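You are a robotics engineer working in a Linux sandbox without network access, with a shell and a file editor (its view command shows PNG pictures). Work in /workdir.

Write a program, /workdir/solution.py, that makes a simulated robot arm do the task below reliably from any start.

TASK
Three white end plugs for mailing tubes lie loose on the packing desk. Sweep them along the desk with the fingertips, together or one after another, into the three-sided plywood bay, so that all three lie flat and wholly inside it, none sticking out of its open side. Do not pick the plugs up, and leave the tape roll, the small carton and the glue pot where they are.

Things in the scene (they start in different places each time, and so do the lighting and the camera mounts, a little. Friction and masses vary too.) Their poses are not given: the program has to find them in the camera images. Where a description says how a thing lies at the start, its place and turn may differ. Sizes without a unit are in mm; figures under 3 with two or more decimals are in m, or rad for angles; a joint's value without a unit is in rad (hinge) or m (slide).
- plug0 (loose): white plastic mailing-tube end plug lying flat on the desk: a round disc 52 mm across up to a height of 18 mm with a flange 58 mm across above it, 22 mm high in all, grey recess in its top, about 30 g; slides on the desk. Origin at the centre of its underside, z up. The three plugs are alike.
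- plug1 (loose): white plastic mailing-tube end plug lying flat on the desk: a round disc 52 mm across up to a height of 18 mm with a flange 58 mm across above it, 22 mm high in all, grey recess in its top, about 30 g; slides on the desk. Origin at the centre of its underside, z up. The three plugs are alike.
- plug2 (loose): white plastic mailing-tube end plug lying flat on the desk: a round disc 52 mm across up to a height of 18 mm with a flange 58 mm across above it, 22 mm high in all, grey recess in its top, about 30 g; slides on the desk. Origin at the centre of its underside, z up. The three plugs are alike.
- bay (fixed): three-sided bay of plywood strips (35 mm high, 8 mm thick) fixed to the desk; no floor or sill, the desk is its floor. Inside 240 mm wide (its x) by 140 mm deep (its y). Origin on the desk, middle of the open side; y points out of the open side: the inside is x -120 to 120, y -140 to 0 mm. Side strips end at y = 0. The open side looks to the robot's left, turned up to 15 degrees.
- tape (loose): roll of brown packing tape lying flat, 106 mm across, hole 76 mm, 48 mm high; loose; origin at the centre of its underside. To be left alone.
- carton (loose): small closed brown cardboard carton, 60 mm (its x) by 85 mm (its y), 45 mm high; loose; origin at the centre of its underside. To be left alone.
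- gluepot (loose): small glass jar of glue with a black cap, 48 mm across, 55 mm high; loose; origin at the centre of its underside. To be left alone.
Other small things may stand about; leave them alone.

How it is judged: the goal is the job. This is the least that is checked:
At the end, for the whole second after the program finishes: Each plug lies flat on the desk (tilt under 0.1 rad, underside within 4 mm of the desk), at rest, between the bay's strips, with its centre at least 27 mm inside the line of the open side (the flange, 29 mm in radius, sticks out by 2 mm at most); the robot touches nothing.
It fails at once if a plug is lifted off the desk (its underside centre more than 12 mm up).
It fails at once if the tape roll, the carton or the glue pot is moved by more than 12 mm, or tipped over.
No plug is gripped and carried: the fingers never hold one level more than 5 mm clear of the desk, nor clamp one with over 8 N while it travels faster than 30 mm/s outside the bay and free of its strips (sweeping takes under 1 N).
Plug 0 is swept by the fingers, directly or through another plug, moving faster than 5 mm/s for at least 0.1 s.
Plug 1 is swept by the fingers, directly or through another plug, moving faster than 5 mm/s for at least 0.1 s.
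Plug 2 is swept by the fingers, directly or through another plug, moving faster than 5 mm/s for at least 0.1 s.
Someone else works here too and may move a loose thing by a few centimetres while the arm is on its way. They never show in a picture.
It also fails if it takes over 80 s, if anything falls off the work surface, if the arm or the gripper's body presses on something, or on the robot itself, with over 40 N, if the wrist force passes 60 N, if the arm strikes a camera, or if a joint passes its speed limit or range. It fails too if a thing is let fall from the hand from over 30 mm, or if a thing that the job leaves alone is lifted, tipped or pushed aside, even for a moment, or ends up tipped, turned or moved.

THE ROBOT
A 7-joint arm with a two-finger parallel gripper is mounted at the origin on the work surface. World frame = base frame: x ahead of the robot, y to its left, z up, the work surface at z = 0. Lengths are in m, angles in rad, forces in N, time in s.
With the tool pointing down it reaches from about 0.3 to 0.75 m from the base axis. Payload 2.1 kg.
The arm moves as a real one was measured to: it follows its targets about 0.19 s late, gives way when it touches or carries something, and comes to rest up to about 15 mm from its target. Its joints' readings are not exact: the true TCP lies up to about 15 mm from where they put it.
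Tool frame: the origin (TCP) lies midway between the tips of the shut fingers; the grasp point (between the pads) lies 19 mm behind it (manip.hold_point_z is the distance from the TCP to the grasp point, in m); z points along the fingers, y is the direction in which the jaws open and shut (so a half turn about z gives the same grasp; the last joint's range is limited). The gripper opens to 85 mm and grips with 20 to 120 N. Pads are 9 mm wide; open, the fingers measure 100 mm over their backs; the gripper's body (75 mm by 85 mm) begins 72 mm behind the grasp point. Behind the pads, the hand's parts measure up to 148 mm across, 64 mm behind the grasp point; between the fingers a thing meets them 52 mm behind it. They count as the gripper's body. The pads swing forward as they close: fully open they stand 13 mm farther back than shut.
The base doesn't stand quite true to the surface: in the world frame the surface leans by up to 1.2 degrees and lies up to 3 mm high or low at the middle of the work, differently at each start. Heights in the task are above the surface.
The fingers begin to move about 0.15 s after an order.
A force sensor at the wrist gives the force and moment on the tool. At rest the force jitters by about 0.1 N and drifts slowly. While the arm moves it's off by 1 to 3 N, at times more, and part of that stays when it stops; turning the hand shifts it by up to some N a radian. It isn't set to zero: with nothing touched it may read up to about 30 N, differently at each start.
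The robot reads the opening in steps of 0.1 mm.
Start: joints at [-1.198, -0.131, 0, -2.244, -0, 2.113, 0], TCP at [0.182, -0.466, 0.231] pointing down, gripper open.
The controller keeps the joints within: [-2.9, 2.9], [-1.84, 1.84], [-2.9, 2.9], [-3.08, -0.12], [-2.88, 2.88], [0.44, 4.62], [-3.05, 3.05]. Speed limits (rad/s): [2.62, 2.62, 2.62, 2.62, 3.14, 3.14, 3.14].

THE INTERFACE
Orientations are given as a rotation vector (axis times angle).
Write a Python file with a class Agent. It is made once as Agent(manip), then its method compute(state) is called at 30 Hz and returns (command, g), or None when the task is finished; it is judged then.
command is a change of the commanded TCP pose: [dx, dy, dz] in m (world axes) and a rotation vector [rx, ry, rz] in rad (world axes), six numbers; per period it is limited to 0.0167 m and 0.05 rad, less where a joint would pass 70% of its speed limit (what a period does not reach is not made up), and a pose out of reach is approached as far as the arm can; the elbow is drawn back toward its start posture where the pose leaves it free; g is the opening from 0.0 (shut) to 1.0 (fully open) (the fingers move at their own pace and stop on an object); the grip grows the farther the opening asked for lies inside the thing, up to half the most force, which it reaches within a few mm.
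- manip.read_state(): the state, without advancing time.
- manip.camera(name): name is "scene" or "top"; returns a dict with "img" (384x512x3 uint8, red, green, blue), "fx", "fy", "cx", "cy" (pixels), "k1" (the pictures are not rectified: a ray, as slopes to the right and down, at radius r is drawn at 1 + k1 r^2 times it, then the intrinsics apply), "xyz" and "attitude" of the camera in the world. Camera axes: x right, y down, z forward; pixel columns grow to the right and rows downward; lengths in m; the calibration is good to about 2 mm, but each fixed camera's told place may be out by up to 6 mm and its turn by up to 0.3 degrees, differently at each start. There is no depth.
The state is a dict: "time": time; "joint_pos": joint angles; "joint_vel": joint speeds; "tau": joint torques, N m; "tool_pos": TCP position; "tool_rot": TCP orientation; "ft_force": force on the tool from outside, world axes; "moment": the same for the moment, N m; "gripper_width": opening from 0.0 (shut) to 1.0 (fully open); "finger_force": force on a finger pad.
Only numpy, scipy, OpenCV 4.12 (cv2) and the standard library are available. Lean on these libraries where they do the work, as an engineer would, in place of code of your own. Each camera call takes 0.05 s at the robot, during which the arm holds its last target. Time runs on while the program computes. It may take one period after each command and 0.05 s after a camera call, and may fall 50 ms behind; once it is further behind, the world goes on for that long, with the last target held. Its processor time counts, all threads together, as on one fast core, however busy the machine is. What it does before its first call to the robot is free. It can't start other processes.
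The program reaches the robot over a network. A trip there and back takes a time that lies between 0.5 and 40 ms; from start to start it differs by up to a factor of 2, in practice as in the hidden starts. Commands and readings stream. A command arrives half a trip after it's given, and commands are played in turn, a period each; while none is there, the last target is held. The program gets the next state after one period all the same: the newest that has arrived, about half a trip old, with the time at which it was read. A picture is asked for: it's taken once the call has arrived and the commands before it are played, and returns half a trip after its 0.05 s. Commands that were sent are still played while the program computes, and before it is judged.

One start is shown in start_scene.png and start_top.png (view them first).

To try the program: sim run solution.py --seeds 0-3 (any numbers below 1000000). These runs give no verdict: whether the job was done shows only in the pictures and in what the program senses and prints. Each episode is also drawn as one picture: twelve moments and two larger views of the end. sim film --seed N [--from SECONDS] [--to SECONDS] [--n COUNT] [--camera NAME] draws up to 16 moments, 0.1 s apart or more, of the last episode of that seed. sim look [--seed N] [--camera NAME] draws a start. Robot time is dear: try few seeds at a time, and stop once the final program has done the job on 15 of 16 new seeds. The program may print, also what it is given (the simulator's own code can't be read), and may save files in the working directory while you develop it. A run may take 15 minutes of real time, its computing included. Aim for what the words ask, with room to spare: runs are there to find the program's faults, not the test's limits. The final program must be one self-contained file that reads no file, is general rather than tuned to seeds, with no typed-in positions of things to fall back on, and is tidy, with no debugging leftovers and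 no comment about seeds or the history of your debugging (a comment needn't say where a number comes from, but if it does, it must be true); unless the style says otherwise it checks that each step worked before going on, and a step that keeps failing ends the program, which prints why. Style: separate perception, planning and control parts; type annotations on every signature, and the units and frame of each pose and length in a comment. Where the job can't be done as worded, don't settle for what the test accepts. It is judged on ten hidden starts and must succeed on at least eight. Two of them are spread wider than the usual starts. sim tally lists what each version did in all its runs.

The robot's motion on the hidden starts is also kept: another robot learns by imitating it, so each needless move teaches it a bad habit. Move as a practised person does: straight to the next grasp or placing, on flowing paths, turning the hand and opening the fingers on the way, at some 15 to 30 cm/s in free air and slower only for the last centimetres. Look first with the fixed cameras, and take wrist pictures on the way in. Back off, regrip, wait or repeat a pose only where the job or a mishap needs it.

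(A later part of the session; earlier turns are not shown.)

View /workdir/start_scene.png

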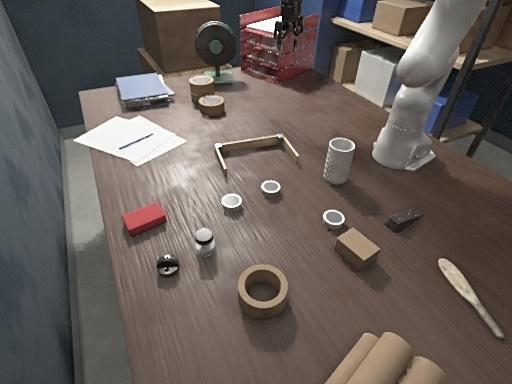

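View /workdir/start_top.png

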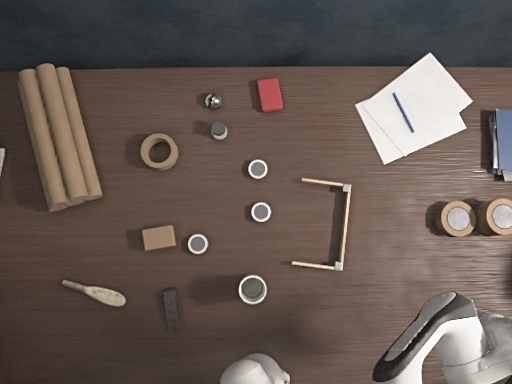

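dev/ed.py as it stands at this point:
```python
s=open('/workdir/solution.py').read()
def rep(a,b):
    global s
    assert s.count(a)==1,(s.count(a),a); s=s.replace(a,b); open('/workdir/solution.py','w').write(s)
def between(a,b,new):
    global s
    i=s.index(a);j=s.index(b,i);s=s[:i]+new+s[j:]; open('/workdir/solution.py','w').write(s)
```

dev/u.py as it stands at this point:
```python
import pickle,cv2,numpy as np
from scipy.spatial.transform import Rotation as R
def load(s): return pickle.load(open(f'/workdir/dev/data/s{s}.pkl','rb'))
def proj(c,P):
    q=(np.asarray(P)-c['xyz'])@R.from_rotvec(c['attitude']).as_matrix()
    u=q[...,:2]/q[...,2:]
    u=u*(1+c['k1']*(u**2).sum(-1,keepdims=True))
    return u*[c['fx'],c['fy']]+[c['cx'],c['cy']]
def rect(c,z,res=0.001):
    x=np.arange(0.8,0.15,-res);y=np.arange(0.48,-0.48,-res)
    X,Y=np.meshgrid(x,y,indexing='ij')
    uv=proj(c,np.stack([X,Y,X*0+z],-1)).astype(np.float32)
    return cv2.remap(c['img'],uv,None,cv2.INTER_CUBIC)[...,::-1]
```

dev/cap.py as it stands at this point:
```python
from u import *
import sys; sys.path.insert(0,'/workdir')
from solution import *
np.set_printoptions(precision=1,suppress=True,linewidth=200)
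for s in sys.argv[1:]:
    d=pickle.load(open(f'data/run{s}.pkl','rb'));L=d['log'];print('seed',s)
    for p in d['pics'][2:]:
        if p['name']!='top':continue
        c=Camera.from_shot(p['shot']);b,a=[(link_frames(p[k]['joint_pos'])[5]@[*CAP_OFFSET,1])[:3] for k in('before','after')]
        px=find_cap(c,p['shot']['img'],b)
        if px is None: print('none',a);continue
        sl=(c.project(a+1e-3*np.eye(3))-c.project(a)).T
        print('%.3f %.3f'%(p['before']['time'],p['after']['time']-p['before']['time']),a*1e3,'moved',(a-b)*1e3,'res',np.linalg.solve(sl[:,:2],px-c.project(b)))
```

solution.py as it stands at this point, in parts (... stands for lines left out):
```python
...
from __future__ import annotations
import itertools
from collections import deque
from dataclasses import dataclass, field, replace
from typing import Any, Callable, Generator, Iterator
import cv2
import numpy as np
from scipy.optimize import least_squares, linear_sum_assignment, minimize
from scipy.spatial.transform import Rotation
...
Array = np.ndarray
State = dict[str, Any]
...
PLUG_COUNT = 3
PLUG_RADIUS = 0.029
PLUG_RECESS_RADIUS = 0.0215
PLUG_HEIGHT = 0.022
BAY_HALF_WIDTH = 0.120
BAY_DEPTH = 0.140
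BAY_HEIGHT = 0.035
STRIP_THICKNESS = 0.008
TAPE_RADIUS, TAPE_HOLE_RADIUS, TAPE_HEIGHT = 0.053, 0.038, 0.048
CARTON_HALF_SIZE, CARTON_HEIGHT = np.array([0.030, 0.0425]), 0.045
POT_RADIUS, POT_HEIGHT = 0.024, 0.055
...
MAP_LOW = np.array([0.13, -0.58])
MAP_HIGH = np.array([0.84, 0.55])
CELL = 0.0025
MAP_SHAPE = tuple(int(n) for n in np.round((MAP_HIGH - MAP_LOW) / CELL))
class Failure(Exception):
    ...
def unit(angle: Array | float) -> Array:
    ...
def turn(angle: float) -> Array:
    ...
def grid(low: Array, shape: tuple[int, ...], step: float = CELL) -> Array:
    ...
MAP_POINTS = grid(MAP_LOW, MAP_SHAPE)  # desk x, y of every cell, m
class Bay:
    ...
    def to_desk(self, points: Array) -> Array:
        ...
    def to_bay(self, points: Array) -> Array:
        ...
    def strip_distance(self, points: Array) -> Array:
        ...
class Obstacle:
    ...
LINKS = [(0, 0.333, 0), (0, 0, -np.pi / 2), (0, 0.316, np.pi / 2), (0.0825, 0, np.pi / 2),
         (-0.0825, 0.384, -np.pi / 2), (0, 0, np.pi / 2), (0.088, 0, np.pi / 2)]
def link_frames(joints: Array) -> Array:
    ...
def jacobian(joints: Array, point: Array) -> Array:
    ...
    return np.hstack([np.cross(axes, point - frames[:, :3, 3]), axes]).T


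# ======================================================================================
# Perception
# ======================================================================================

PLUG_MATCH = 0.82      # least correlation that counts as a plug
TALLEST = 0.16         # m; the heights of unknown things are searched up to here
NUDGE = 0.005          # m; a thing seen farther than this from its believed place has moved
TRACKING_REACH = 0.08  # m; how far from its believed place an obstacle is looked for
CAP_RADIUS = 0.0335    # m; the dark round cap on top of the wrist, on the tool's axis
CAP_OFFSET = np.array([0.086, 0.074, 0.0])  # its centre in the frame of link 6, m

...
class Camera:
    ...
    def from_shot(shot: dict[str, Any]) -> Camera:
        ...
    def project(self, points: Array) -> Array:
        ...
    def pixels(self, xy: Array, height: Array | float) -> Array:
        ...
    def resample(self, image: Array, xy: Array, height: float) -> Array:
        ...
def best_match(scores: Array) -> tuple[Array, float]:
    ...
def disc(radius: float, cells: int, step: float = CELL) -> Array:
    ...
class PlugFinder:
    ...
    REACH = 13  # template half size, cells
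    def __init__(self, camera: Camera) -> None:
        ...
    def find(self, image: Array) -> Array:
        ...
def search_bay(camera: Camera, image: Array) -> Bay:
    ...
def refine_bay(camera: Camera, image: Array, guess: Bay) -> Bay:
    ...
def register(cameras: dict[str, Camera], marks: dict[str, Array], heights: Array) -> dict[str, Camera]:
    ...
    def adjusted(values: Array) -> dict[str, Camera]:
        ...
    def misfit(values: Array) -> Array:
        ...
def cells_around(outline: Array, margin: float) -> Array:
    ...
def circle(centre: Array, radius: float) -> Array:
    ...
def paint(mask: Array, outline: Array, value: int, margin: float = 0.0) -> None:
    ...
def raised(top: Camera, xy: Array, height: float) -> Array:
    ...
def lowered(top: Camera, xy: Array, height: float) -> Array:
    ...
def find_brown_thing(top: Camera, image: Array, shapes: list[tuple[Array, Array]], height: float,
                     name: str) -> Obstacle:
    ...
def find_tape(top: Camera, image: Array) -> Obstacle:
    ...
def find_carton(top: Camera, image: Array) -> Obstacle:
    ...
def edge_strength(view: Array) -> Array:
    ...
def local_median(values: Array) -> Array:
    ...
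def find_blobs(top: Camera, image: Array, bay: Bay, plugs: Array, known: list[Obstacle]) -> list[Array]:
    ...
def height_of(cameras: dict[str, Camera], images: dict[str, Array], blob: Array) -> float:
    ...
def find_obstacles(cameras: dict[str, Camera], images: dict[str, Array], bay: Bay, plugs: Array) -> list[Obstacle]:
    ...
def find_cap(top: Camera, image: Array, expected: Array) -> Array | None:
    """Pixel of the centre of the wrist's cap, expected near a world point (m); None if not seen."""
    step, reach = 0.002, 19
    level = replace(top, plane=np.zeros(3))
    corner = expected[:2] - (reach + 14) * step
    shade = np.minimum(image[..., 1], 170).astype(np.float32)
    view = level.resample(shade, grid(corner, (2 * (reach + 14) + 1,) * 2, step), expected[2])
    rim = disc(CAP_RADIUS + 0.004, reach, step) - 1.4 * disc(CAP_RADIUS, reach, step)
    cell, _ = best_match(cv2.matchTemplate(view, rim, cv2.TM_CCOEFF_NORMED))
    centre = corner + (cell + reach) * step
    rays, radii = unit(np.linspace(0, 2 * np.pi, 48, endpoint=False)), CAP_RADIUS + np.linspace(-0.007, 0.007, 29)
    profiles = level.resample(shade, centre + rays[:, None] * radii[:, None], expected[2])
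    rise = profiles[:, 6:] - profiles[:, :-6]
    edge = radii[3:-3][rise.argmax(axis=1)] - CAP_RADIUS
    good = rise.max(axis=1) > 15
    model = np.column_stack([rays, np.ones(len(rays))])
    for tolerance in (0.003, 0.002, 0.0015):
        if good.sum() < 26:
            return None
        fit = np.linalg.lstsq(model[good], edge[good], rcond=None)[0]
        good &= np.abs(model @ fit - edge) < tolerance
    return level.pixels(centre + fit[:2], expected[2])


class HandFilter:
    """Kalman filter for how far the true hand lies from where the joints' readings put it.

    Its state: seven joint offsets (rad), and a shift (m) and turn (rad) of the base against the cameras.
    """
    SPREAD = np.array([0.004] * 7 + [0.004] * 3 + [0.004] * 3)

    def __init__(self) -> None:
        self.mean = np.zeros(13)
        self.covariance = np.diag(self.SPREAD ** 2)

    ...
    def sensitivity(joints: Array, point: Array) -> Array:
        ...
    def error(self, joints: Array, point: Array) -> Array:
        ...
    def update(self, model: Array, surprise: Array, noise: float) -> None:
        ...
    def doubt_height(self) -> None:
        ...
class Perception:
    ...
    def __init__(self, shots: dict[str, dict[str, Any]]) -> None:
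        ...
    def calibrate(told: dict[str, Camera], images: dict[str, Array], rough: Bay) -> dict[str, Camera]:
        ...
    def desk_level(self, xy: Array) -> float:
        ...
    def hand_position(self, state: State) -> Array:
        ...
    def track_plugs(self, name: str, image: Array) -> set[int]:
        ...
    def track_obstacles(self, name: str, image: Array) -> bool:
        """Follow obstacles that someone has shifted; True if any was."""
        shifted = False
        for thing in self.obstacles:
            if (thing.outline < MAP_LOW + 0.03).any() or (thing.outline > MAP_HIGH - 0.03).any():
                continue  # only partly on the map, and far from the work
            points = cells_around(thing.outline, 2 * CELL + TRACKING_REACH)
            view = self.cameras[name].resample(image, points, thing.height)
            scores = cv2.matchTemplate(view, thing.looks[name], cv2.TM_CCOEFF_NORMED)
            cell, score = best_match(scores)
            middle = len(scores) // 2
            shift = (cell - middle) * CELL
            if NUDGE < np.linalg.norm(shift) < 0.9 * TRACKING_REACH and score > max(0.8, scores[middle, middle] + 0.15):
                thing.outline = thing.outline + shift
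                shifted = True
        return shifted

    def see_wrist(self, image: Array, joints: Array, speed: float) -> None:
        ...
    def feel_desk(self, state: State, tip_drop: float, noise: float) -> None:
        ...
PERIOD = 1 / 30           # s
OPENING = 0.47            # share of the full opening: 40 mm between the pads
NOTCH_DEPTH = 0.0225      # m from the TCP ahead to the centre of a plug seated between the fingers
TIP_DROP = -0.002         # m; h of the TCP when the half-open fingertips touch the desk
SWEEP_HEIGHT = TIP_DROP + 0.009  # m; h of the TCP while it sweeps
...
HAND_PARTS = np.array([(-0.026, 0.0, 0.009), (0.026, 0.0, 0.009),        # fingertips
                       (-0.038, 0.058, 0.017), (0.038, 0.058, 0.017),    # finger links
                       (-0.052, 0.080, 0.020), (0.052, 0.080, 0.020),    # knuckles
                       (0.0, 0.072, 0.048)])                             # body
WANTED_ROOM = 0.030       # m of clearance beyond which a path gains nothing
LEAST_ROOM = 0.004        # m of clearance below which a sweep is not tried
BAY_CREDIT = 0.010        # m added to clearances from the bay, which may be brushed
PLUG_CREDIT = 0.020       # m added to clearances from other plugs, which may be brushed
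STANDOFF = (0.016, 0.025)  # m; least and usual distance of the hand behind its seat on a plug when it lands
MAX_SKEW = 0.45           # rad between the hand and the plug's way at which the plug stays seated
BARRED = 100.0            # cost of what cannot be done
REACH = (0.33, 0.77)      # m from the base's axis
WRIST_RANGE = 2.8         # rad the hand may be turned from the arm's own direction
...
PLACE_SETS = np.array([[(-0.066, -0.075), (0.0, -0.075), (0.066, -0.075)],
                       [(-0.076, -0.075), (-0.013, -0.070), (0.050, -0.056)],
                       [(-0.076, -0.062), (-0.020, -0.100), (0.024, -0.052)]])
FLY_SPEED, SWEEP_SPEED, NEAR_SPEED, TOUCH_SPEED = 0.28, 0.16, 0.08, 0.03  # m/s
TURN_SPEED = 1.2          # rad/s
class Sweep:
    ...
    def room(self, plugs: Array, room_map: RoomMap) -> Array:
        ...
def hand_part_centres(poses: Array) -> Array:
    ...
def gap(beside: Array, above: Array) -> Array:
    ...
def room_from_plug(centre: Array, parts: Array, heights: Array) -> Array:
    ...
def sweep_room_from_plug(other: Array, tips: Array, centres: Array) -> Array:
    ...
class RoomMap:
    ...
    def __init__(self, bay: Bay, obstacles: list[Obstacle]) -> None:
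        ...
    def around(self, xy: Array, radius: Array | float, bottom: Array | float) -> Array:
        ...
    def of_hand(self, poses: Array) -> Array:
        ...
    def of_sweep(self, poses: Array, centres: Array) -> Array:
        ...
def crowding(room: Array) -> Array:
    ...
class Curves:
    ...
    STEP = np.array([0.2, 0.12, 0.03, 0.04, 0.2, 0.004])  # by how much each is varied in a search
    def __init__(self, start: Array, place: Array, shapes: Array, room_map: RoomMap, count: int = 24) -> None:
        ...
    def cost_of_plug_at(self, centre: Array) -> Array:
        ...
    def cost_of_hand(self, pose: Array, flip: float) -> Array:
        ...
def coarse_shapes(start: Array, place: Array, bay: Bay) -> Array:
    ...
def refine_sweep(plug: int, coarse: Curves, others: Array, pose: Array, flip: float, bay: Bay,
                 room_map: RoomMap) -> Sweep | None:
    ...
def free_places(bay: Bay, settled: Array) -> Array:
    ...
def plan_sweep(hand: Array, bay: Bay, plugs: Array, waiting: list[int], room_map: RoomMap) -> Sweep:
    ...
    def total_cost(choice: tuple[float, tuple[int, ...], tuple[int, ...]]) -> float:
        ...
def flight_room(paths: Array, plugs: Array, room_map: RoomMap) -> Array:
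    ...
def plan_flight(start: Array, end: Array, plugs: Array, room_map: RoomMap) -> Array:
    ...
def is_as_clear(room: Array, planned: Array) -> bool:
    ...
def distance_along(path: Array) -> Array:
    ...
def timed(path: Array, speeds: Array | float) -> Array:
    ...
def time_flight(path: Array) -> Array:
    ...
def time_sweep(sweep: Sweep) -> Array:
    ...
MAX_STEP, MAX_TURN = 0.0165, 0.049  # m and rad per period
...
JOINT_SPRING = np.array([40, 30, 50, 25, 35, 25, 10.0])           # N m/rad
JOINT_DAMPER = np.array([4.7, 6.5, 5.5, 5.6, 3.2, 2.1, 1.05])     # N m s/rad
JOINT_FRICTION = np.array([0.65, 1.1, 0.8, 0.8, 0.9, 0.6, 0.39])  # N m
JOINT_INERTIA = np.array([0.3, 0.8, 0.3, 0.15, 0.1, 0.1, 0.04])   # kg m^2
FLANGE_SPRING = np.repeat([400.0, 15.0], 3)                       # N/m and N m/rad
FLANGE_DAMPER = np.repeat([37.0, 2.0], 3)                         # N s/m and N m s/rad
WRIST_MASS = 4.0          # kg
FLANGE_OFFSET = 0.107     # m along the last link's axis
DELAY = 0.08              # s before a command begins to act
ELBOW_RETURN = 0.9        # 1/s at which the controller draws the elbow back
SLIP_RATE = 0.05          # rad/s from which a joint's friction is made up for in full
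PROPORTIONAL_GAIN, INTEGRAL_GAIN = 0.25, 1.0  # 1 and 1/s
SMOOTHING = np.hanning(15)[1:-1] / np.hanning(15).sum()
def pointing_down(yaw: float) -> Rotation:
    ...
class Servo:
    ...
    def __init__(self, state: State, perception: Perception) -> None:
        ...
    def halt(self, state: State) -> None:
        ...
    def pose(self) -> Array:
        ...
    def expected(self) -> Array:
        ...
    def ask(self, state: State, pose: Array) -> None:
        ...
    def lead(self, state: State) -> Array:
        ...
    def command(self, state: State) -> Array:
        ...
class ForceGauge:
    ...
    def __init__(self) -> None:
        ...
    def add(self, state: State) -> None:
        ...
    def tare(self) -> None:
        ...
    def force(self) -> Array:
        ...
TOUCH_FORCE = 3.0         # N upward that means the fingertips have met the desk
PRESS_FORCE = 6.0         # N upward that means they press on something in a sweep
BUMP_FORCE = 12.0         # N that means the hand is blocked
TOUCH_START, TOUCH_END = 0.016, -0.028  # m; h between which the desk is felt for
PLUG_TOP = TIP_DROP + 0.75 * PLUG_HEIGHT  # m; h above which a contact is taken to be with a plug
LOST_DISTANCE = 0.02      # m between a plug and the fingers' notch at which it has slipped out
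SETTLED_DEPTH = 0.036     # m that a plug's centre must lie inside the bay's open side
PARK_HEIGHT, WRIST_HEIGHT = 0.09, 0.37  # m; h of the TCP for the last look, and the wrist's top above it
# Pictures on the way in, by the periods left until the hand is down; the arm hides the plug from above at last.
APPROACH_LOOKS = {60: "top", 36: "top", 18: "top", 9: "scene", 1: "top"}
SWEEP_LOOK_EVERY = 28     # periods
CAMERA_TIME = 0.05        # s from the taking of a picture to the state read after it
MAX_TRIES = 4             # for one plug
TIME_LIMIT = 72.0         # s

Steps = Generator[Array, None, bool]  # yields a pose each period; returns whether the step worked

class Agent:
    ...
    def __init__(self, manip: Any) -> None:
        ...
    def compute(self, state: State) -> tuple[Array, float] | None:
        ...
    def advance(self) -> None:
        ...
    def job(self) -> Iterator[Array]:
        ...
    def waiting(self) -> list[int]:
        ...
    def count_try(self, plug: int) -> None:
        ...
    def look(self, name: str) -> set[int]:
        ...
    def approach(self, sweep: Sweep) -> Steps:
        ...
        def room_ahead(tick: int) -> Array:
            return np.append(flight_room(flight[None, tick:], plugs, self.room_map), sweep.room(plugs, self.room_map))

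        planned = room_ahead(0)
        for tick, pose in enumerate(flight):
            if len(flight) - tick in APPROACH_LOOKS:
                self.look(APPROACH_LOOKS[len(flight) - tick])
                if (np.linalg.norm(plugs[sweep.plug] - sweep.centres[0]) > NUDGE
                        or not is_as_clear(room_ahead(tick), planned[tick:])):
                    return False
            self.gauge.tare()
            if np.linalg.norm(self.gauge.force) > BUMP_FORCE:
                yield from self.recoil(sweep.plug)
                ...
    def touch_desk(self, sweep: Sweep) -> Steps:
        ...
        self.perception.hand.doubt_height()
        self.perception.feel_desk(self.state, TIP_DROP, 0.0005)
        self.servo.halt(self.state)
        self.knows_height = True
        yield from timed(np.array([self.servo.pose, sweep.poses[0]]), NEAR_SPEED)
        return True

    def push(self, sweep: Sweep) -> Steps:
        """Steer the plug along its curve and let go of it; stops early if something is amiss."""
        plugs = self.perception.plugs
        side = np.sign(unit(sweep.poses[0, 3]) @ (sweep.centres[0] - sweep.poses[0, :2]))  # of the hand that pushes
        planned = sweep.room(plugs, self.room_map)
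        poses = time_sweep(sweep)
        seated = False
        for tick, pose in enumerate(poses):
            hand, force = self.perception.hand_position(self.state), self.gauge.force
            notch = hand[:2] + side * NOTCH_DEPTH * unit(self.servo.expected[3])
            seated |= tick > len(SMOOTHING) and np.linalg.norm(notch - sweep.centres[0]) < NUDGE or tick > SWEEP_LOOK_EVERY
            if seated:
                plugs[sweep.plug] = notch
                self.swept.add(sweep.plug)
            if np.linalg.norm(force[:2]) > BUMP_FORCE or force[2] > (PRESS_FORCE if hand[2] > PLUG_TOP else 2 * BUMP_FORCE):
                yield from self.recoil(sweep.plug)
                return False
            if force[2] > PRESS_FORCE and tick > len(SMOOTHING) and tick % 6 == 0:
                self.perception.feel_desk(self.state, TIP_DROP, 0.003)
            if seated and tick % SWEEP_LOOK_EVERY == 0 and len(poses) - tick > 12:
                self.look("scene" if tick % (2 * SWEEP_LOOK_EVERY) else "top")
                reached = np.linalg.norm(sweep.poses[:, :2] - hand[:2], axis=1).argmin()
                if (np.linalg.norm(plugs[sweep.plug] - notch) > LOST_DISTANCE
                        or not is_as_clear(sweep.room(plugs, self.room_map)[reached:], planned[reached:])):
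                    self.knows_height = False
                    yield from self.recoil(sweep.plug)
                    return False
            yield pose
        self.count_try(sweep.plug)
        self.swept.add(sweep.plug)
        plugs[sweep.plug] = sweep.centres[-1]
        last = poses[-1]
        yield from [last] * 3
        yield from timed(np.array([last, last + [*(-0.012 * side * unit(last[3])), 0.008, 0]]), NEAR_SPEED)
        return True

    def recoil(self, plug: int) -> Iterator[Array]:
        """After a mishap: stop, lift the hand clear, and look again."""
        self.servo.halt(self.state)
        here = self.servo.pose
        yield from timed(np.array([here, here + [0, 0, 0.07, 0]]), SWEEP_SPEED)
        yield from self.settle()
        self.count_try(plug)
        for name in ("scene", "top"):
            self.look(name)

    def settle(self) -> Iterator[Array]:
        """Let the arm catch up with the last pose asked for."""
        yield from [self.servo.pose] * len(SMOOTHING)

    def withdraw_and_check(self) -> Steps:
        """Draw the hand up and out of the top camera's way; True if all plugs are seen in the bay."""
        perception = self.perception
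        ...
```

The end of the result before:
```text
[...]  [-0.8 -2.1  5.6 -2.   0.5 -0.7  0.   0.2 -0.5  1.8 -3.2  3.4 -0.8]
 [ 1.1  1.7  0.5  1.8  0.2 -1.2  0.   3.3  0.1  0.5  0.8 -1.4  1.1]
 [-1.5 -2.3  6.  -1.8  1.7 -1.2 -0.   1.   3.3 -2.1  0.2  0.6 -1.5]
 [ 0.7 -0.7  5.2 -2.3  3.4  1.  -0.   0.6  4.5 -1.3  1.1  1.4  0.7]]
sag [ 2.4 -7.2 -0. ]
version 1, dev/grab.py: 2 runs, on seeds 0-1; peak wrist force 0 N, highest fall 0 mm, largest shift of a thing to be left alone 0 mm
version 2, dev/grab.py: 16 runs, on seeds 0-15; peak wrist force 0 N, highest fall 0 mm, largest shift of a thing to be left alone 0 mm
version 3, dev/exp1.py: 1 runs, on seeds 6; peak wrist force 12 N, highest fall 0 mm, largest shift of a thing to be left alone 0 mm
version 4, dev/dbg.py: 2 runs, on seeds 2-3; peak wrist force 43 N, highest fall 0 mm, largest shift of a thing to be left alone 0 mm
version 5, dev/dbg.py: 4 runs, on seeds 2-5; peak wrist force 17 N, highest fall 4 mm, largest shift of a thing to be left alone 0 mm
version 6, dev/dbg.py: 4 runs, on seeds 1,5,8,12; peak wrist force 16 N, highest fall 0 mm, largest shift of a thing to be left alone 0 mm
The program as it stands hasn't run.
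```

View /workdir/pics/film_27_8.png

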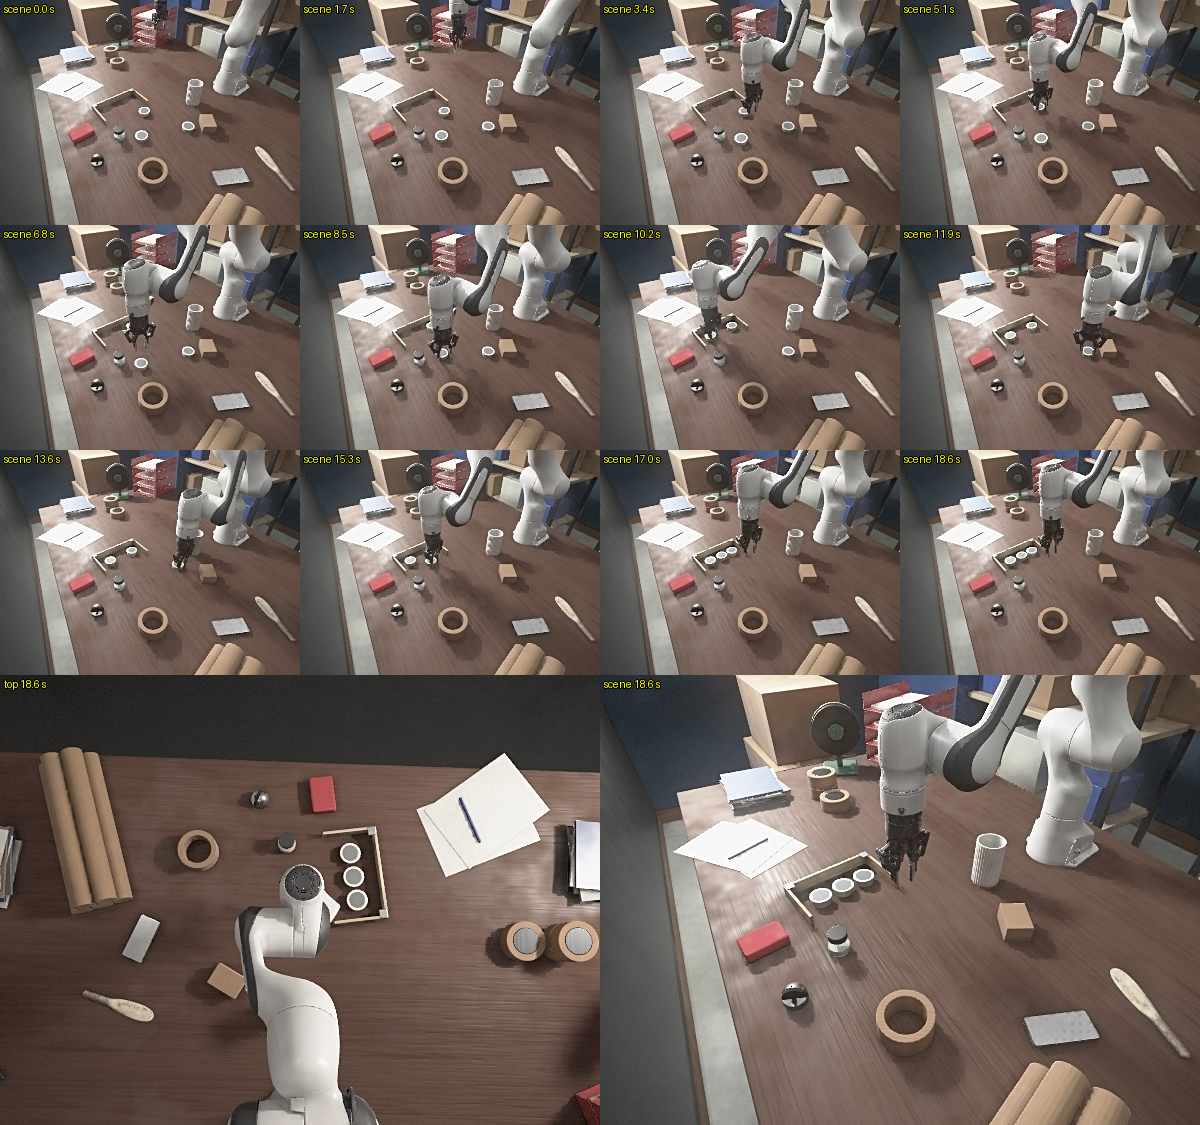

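```bash
cd /workdir/dev; python3 - <<'E'
from ed import *
rep('''    SPREAD = np.array([0.004] * 7 + [0.004] * 3 + [0.004] * 3)
''','''    USUAL = np.array([0, 0.0024, 0.003, -0.007, 0, 0, 0] + [0.0] * 6)  # this arm's average, as measured
    SPREAD = np.full(13, 0.004)
''')
rep("self.mean = np.zeros(13)","self.mean = self.USUAL.copy()")
E
cat > t12.py <<'E'
from u import *
import sys; sys.path.insert(0,'/workdir')
from solution import *
np.set_printoptions(precision=0,suppress=True,linewidth=200)
for s,T,k in((2,3.2,2),(3,3.0,2),(8,3.0,2)):
    d=pickle.load(open(f'data/run{s}.pkl','rb'));P=[e for e in d['ev'] if e[1]=='look'][0][6]
    for l in d['log']:
        if abs(l['time']-T)<.07: print(s,'%.2f'%l['time'],l['true']*1e3,np.linalg.norm(np.c_[P,[.011]*3]-l['true'],axis=1)*1e3)
o=[]
for s in (2,3,4,5,8,12,1):
    d=pickle.load(open(f'data/run{s}.pkl','rb'));P=Perception({p['name']:p['shot'] for p in d['pics'][:2]});lk=[e for e in d['ev'] if e[1]=='look'];r=[]
    for p,e in zip(d['pics'][2:],lk):
        if e[3]!='fly' or p['name']!='scene':continue
        k=[x for x in d['ev'] if x[1]=='approach' and x[0]<e[0]][-1][2];G=grid(e[6][k]-.08,(65,65));v=P.cameras['scene'].resample(p['shot']['img'],G,.022)
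        sc=cv2.matchTemplate(v[...,2].astype(np.float32),P.finders['scene'].template,cv2.TM_CCOEFF_NORMED).max()
        v=cv2.resize(v[...,::-1],None,fx=3.5,fy=3.5);cv2.putText(v,'%.2f h%.0f'%(sc,p['before']['tool_pos'][2]*1e3),(5,20),0,.6,(0,255,255),2);r.append(v)
    o.append(np.vstack(r[:3]))
cv2.imwrite('a.png',np.hstack(o))
E
python3 t12.py
```

View /workdir/dev/a.png

```text
2 3.19 [425.  76. 101.] [ 98. 158. 205.]
2 3.23 [428.  82.  96.] [ 91. 149. 199.]
2 3.26 [430.  87.  90.] [ 85. 142. 193.]
3 2.94 [454.   7. 129.] [260. 138. 312.]
3 2.98 [458.  13. 125.] [256. 131. 304.]
3 3.01 [462.  18. 121.] [251. 124. 296.]
3 3.04 [466.  24. 116.] [248. 117. 288.]
8 2.94 [497. -31.  89.] [ 88. 218. 198.]
8 2.98 [500. -26.  84.] [ 83. 213. 191.]
8 3.01 [503. -22.  78.] [ 78. 209. 184.]
8 3.04 [505. -19.  73.] [ 74. 206. 178.]
```

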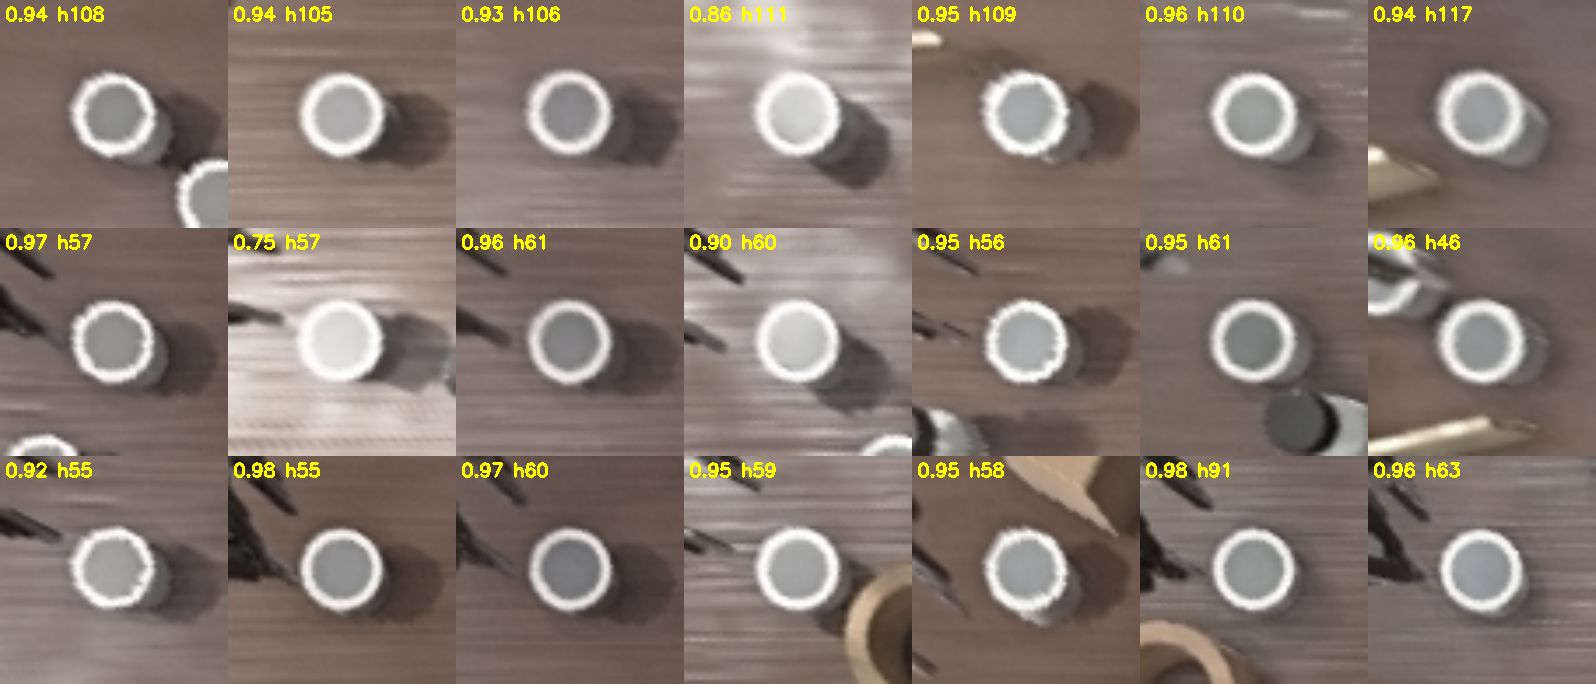

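```bash
cd /workdir/dev; cat > t13.py <<'E'
from u import *
import sys,glob; sys.path.insert(0,'/workdir')
from solution import *
import solution as S
np.set_printoptions(precision=2,suppress=True,linewidth=200)
fp={'top':[],'scene':[]};tp={'top':[],'scene':[]};ob={'top':[],'scene':[]}
for f in sorted(glob.glob('data/run*.pkl')):
    d=pickle.load(open(f,'rb'));P=Perception({p['name']:p['shot'] for p in d['pics'][:2]});lk=[e for e in d['ev'] if e[1]=='look']
    for p,e in zip(d['pics'][2:],lk):
        n=p['name'];F=P.finders[n];v=cv2.remap(p['shot']['img'],F.pixels,None,1);sc=cv2.matchTemplate(v[...,2].astype(np.float32),F.template,cv2.TM_CCOEFF_NORMED)
        bel=e[6].copy()
        for k,x in e[4].items():bel[k]+=x
        for i in range(5):
            c,s=best_match(sc);xy=MAP_LOW+(c+13)*CELL;cv2.circle(sc,(round(c[1]),round(c[0])),17,0,-1);dd=np.linalg.norm(bel-xy,axis=1).min()
            (tp if dd<.016 else fp)[n].append((round(s,2),round(dd*1e3),f[8:-4],e[3],tuple(xy.round(2).tolist())))
        for t in P.obstacles[:2]+[o for o in P.obstacles if o.height==POT_HEIGHT and o.outline[:,0].max()<.79 and .0<o.outline[0,1]<.3]:
            w=P.cameras[n].resample(p['shot']['img'],cells_around(t.outline,2*CELL+TRACKING_REACH),t.height);q=cv2.matchTemplate(w,t.looks[n],cv2.TM_CCOEFF_NORMED);m=len(q)//2;s0=q[m,m];cv2.circle(q,(m,m),6,0,-1);ob[n].append((t.height,s0,q.max()))
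for n in fp:
    print(n,'false',sorted(fp[n])[::-1][:8]);print(' true<.85',[(a,b) for a,b,*_ in sorted(tp[n])[::-1] if .6<a<.85],len(tp[n]))
    o=np.array(ob[n])
    for h in np.unique(o[:,0]):x=o[o[:,0]==h];print('  ',h,'here pct',np.percentile(x[:,1],[5,25,50,75]),'elsewhere max',x[:,2].max())
E
python3 t13.py
```

```text
top false [(0.61, 575, '8', 'out', (0.46, 0.41)), (0.6, 359, '8', 'push', (0.46, 0.41)), (0.6, 263, '8', 'fly', (0.46, 0.41)), (0.6, 263, '8', 'fly', (0.46, 0.41)), (0.6, 263, '8', 'fly', (0.46, 0.41)), (0.6, 263, '8', 'fly', (0.46, 0.41)), (0.6, 263, '8', 'fly', (0.46, 0.41)), (0.6, 263, '8', 'fly', (0.46, 0.41))]
 true<.85 [(0.81, 13), (0.81, 1), (0.8, 1), (0.79, 1), (0.72, 8), (0.71, 1), (0.69, 1), (0.67, 2), (0.67, 1), (0.63, 1)] 231
   0.045 here pct [0.01 0.74 0.99 1.  ] elsewhere max 0.7189040184020996
   0.048 here pct [0.71 0.97 0.99 1.  ] elsewhere max 0.44898146390914917
   0.055 here pct [0.44 0.98 0.99 1.  ] elsewhere max 0.7050343155860901
scene false [(0.57, 328, '5', 'push', (0.47, 0.42)), (0.56, 462, '12', 'push', (0.41, 0.44)), (0.56, 428, '12', 'push', (0.47, 0.42)), (0.56, 317, '8', 'push', (0.41, 0.44)), (0.56, 298, '5', 'push', (0.47, 0.42)), (0.56, 298, '5', 'fly', (0.47, 0.42)), (0.56, 298, '5', 'fly', (0.47, 0.42)), (0.56, 298, '5', 'fly', (0.47, 0.42))]
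 true<.85 [(0.84, 0), (0.84, 0), (0.84, 0), (0.84, 0), (0.84, 0), (0.84, 0), (0.84, 0), (0.83, 0), (0.82, 1), (0.81, 1), (0.81, 1), (0.76, 3), (0.76, 2), (0.75, 2), (0.75, 2), (0.75, 1), (0.75, 1), (0.74, 1), (0.66, 9), (0.65, 3), (0.61, 10), (0.61, 5)] 109
   0.045 here pct [0.89 0.98 0.99 1.  ] elsewhere max 0.7560672163963318
   0.048 here pct [0.92 0.97 0.99 1.  ] elsewhere max 0.4594016969203949
   0.055 here pct [0.9  0.97 0.99 0.99] elsewhere max 0.6062316298484802
```

```bash
cd /workdir/dev; python3 - <<'E'
from ed import *
rep("PLUG_MATCH = 0.82 ","PLUG_MATCH = 0.73 ")
between("            scores = cv2.matchTemplate(view, thing.looks","        return shifted",'''            look = thing.looks[name]
            scores = cv2.matchTemplate(view, look, cv2.TM_CCOEFF_NORMED)
            cell, score = best_match(scores)
            middle = len(scores) // 2
            shift = (cell - middle) * CELL
            row, column = np.round(cell).astype(int)
            match = view[row:row + look.shape[0], column:column + look.shape[1]]
            same_colour = np.ptp(np.log(match.mean(axis=(0, 1)) / look.mean(axis=(0, 1)))) < 0.1
            if (NUDGE < np.linalg.norm(shift) < 0.9 * TRACKING_REACH and same_colour
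                    and score > max(0.8, scores[middle, middle] + 0.1)):
                thing.outline = thing.outline + shift
                shifted = True
''')
rep('{60: "top", 36: "top", 18: "top", 9: "scene", 1: "top"}','{52: "top", 30: "top", 15: "top", 8: "scene", 1: "scene"}')
rep('''planned[tick:])):
                    return False
''','''planned[tick:])):
                    if flight_room(np.array([self.servo.asked]), plugs, self.room_map).min() < LEAST_ROOM:
                        self.servo.halt(self.state)
                    return False
''')
between("    def push(self","    def settle(",'''    def push(self, sweep: Sweep) -> Steps:
        """Steer the plug along its curve and let go of it; stops early if something is amiss."""
        plugs = self.perception.plugs
        side = np.sign(unit(sweep.poses[0, 3]) @ (sweep.centres[0] - sweep.poses[0, :2]))  # of the hand that pushes
        planned = sweep.room(plugs, self.room_map)
        poses = time_sweep(sweep)
        for tick, pose in enumerate(poses):
            hand, force = self.perception.hand_position(self.state), self.gauge.force
            ahead = side * unit(self.servo.expected[3])
            notch = hand[:2] + NOTCH_DEPTH * ahead
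            if force[2] > PRESS_FORCE and hand[2] > PLUG_TOP:
                yield from self.recoil(sweep.plug)
                return False
            amiss = np.linalg.norm(force[:2]) > BUMP_FORCE or force[2] > 2 * BUMP_FORCE
            if tick >= SEATED_AFTER:
                plugs[sweep.plug] = notch
                self.swept.add(sweep.plug)
                if force[2] > PRESS_FORCE and tick % 6 == 0:  # the fingertips rub the desk
                    self.perception.feel_desk(self.state, TIP_DROP, 0.003)
                if tick % SWEEP_LOOK_EVERY == 0 and len(poses) - tick > len(SMOOTHING):
                    self.look("scene" if tick % (2 * SWEEP_LOOK_EVERY) else "top")
                    reached = np.linalg.norm(sweep.poses[:, :2] - hand[:2], axis=1).argmin()
                    if np.linalg.norm(plugs[sweep.plug] - notch) > LOST_DISTANCE:
                        amiss, self.knows_height = True, False
                    amiss |= not is_as_clear(sweep.room(plugs, self.room_map)[reached:], planned[reached:])
            if amiss:
                yield from self.recoil(sweep.plug, -RELEASE * ahead)
                return False
            yield pose
        self.count_try(sweep.plug)
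        self.swept.add(sweep.plug)
        plugs[sweep.plug] = sweep.centres[-1]
        last = poses[-1]
        yield from [last] * 3  # so that smoothing does not cut the stroke short
        yield from timed(np.array([last, last + [*(-RELEASE * side * unit(last[3])), 0.008, 0]]), NEAR_SPEED)
        return True

    def recoil(self, plug: int, back: Array | tuple[float, float] = (0.0, 0.0)) -> Iterator[Array]:
        """After a mishap: stop, step `back` (desk x, y, m), lift the hand clear and look again."""
        self.servo.halt(self.state)
        here = self.servo.pose
        yield from timed(here + np.array([[0, 0, 0, 0], [*back, 0.003, 0], [*back, 0.07, 0]]), SWEEP_SPEED)
        yield from self.settle()
        self.count_try(plug)
        for name in ("scene", "top"):
            self.look(name)

''')
rep("SWEEP_LOOK_EVERY = 28 ","SEATED_AFTER = 22         # periods from the start of a sweep until the plug lies in the notch\nRELEASE = 0.012           # m that the fingers draw back from a plug as they lift\nSWEEP_LOOK_EVERY = 28 ")
E
cat > stress.py <<'E'
from u import *
import sys,time; sys.path.insert(0,'/workdir')
from solution import *
rng=np.random.default_rng(1);U=rng.uniform;res=[];ims=[]
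def px(p): return (((p-MAP_LOW)/CELL)[...,::-1]).round().astype(np.int32)
def box(c,h,a): return np.array(c)+(np.array(h)*[[1,1],[-1,1],[-1,-1],[1,-1]])@turn(a).T
for n in range(250):
    while 1:
        bay=Bay(np.array([U(.41,.68),U(-.33,0)]),U(-.27,.27))
        obs=[Obstacle(circle(np.array([U(.64,.73),U(.24,.36)]),.053),.048),Obstacle(circle(np.array([U(.66,.75),U(.03,.15)]),.025),.055),Obstacle(box([U(.3,.41),U(.17,.32)],CARTON_HALF_SIZE,U(-.6,.6)),.045),Obstacle(circle(np.array([.26,.01]),.044),.128),Obstacle(box([.44,.425],[.06,.03],-.4),.012),Obstacle(circle(np.array([.82,-.05]),.035),.055),Obstacle(box([.7,.56],[.18,.05],.2),.03)]
        rm=RoomMap(bay,obs)
        if min(bay.strip_distance(bay.to_bay(o.outline)).min() for o in obs)>.02:break
    pl=[]
    while len(pl)<3:
        p=np.array([U(.37,.72),U(-.16,.39)]);b=bay.to_bay(p)
        if rm.around(p[None,None],.029,0)[0,0]>.022 and bay.strip_distance(b)>.05 and b[1]>-.02 and all(np.linalg.norm(p-q)>.075 for q in pl):pl.append(p)
    pl=np.array(pl);h=np.array([.182,-.465,.23,-1.198]);W=[0,1,2];r=[];T=0;v=np.full(MAP_SHAPE+(3,),60,np.uint8);v[rm.distances.min(-1)<=0]=200;fr=[];rad=[]
    for p in pl:cv2.circle(v,tuple(px(p)),11,(255,255,255))
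    try:
        while W:
            w=plan_sweep(h,bay,pl,W,rm);f=plan_flight(h,w.poses[0],pl,rm);fr.append(flight_room(f[None],pl,rm).min());r.append(w.room(pl,rm).min());T+=len(time_flight(f))+len(time_sweep(w));rad.append(np.linalg.norm(w.poses[:,:2],axis=1).max())
            c=[(0,0,255),(0,255,255),(255,128,0)][3-len(W)];cv2.polylines(v,[px(w.centres)],False,c)
            for p in hand_part_centres(w.poses[0])[:2]:cv2.circle(v,tuple(px(p)),4,c)
            h=w.poses[-1]+[*(-.012*(w.centres[-1]-w.poses[-1,:2])/NOTCH_DEPTH),.008,0];pl[w.plug]=w.centres[-1];W.remove(w.plug)
        res.append((min(r),min(fr),T/30,max(rad),h[3]>0))
    except Failure as e: res.append((-1,0,0,0,0))
    if res[-1][0]<.009 or res[-1][1]<.006: cv2.putText(v,'%.0f %.0f'%(res[-1][0]*1e3,res[-1][1]*1e3),(5,20),0,.6,(0,255,0));ims.append(v)
res=np.array(res);np.set_printoptions(precision=3,suppress=True);print('fail',(res[:,0]<0).sum(),'flip',res[:,4].sum(),len(ims));print(np.percentile(res[res[:,0]>0],[0,2,10,50,90,98,100],axis=0))
ims=(ims+[v*0]*16)[:16];cv2.imwrite('a.png',np.vstack([np.hstack(ims[i*4:i*4+4]) for i in range(4)]))
E
OMP_NUM_THREADS=1 python3 stress.py; mkdir -p looks; cd ..; for s in $(seq 100 139); do f=$(sim look --seed $s --camera top | cut -d' ' -f2); mv $f dev/looks/$s.png; done; python3 -c "
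import cv2;print(cv2.imread('dev/looks/100.png').shape)"
```

View /workdir/dev/a.png

```text
fail 0 flip 49.0 250
[[ 0.009  0.004  8.267  0.548  0.   ]
 [ 0.01   0.005 10.532  0.586  0.   ]
 [ 0.015  0.005 12.297  0.617  0.   ]
 [ 0.024  0.005 15.2    0.705  0.   ]
 [ 0.028  0.005 19.1    0.763  1.   ]
 [ 0.028  0.005 21.367  0.833  1.   ]
 [ 0.028  0.005 22.567  0.85   1.   ]]
(384, 512, 3)
```

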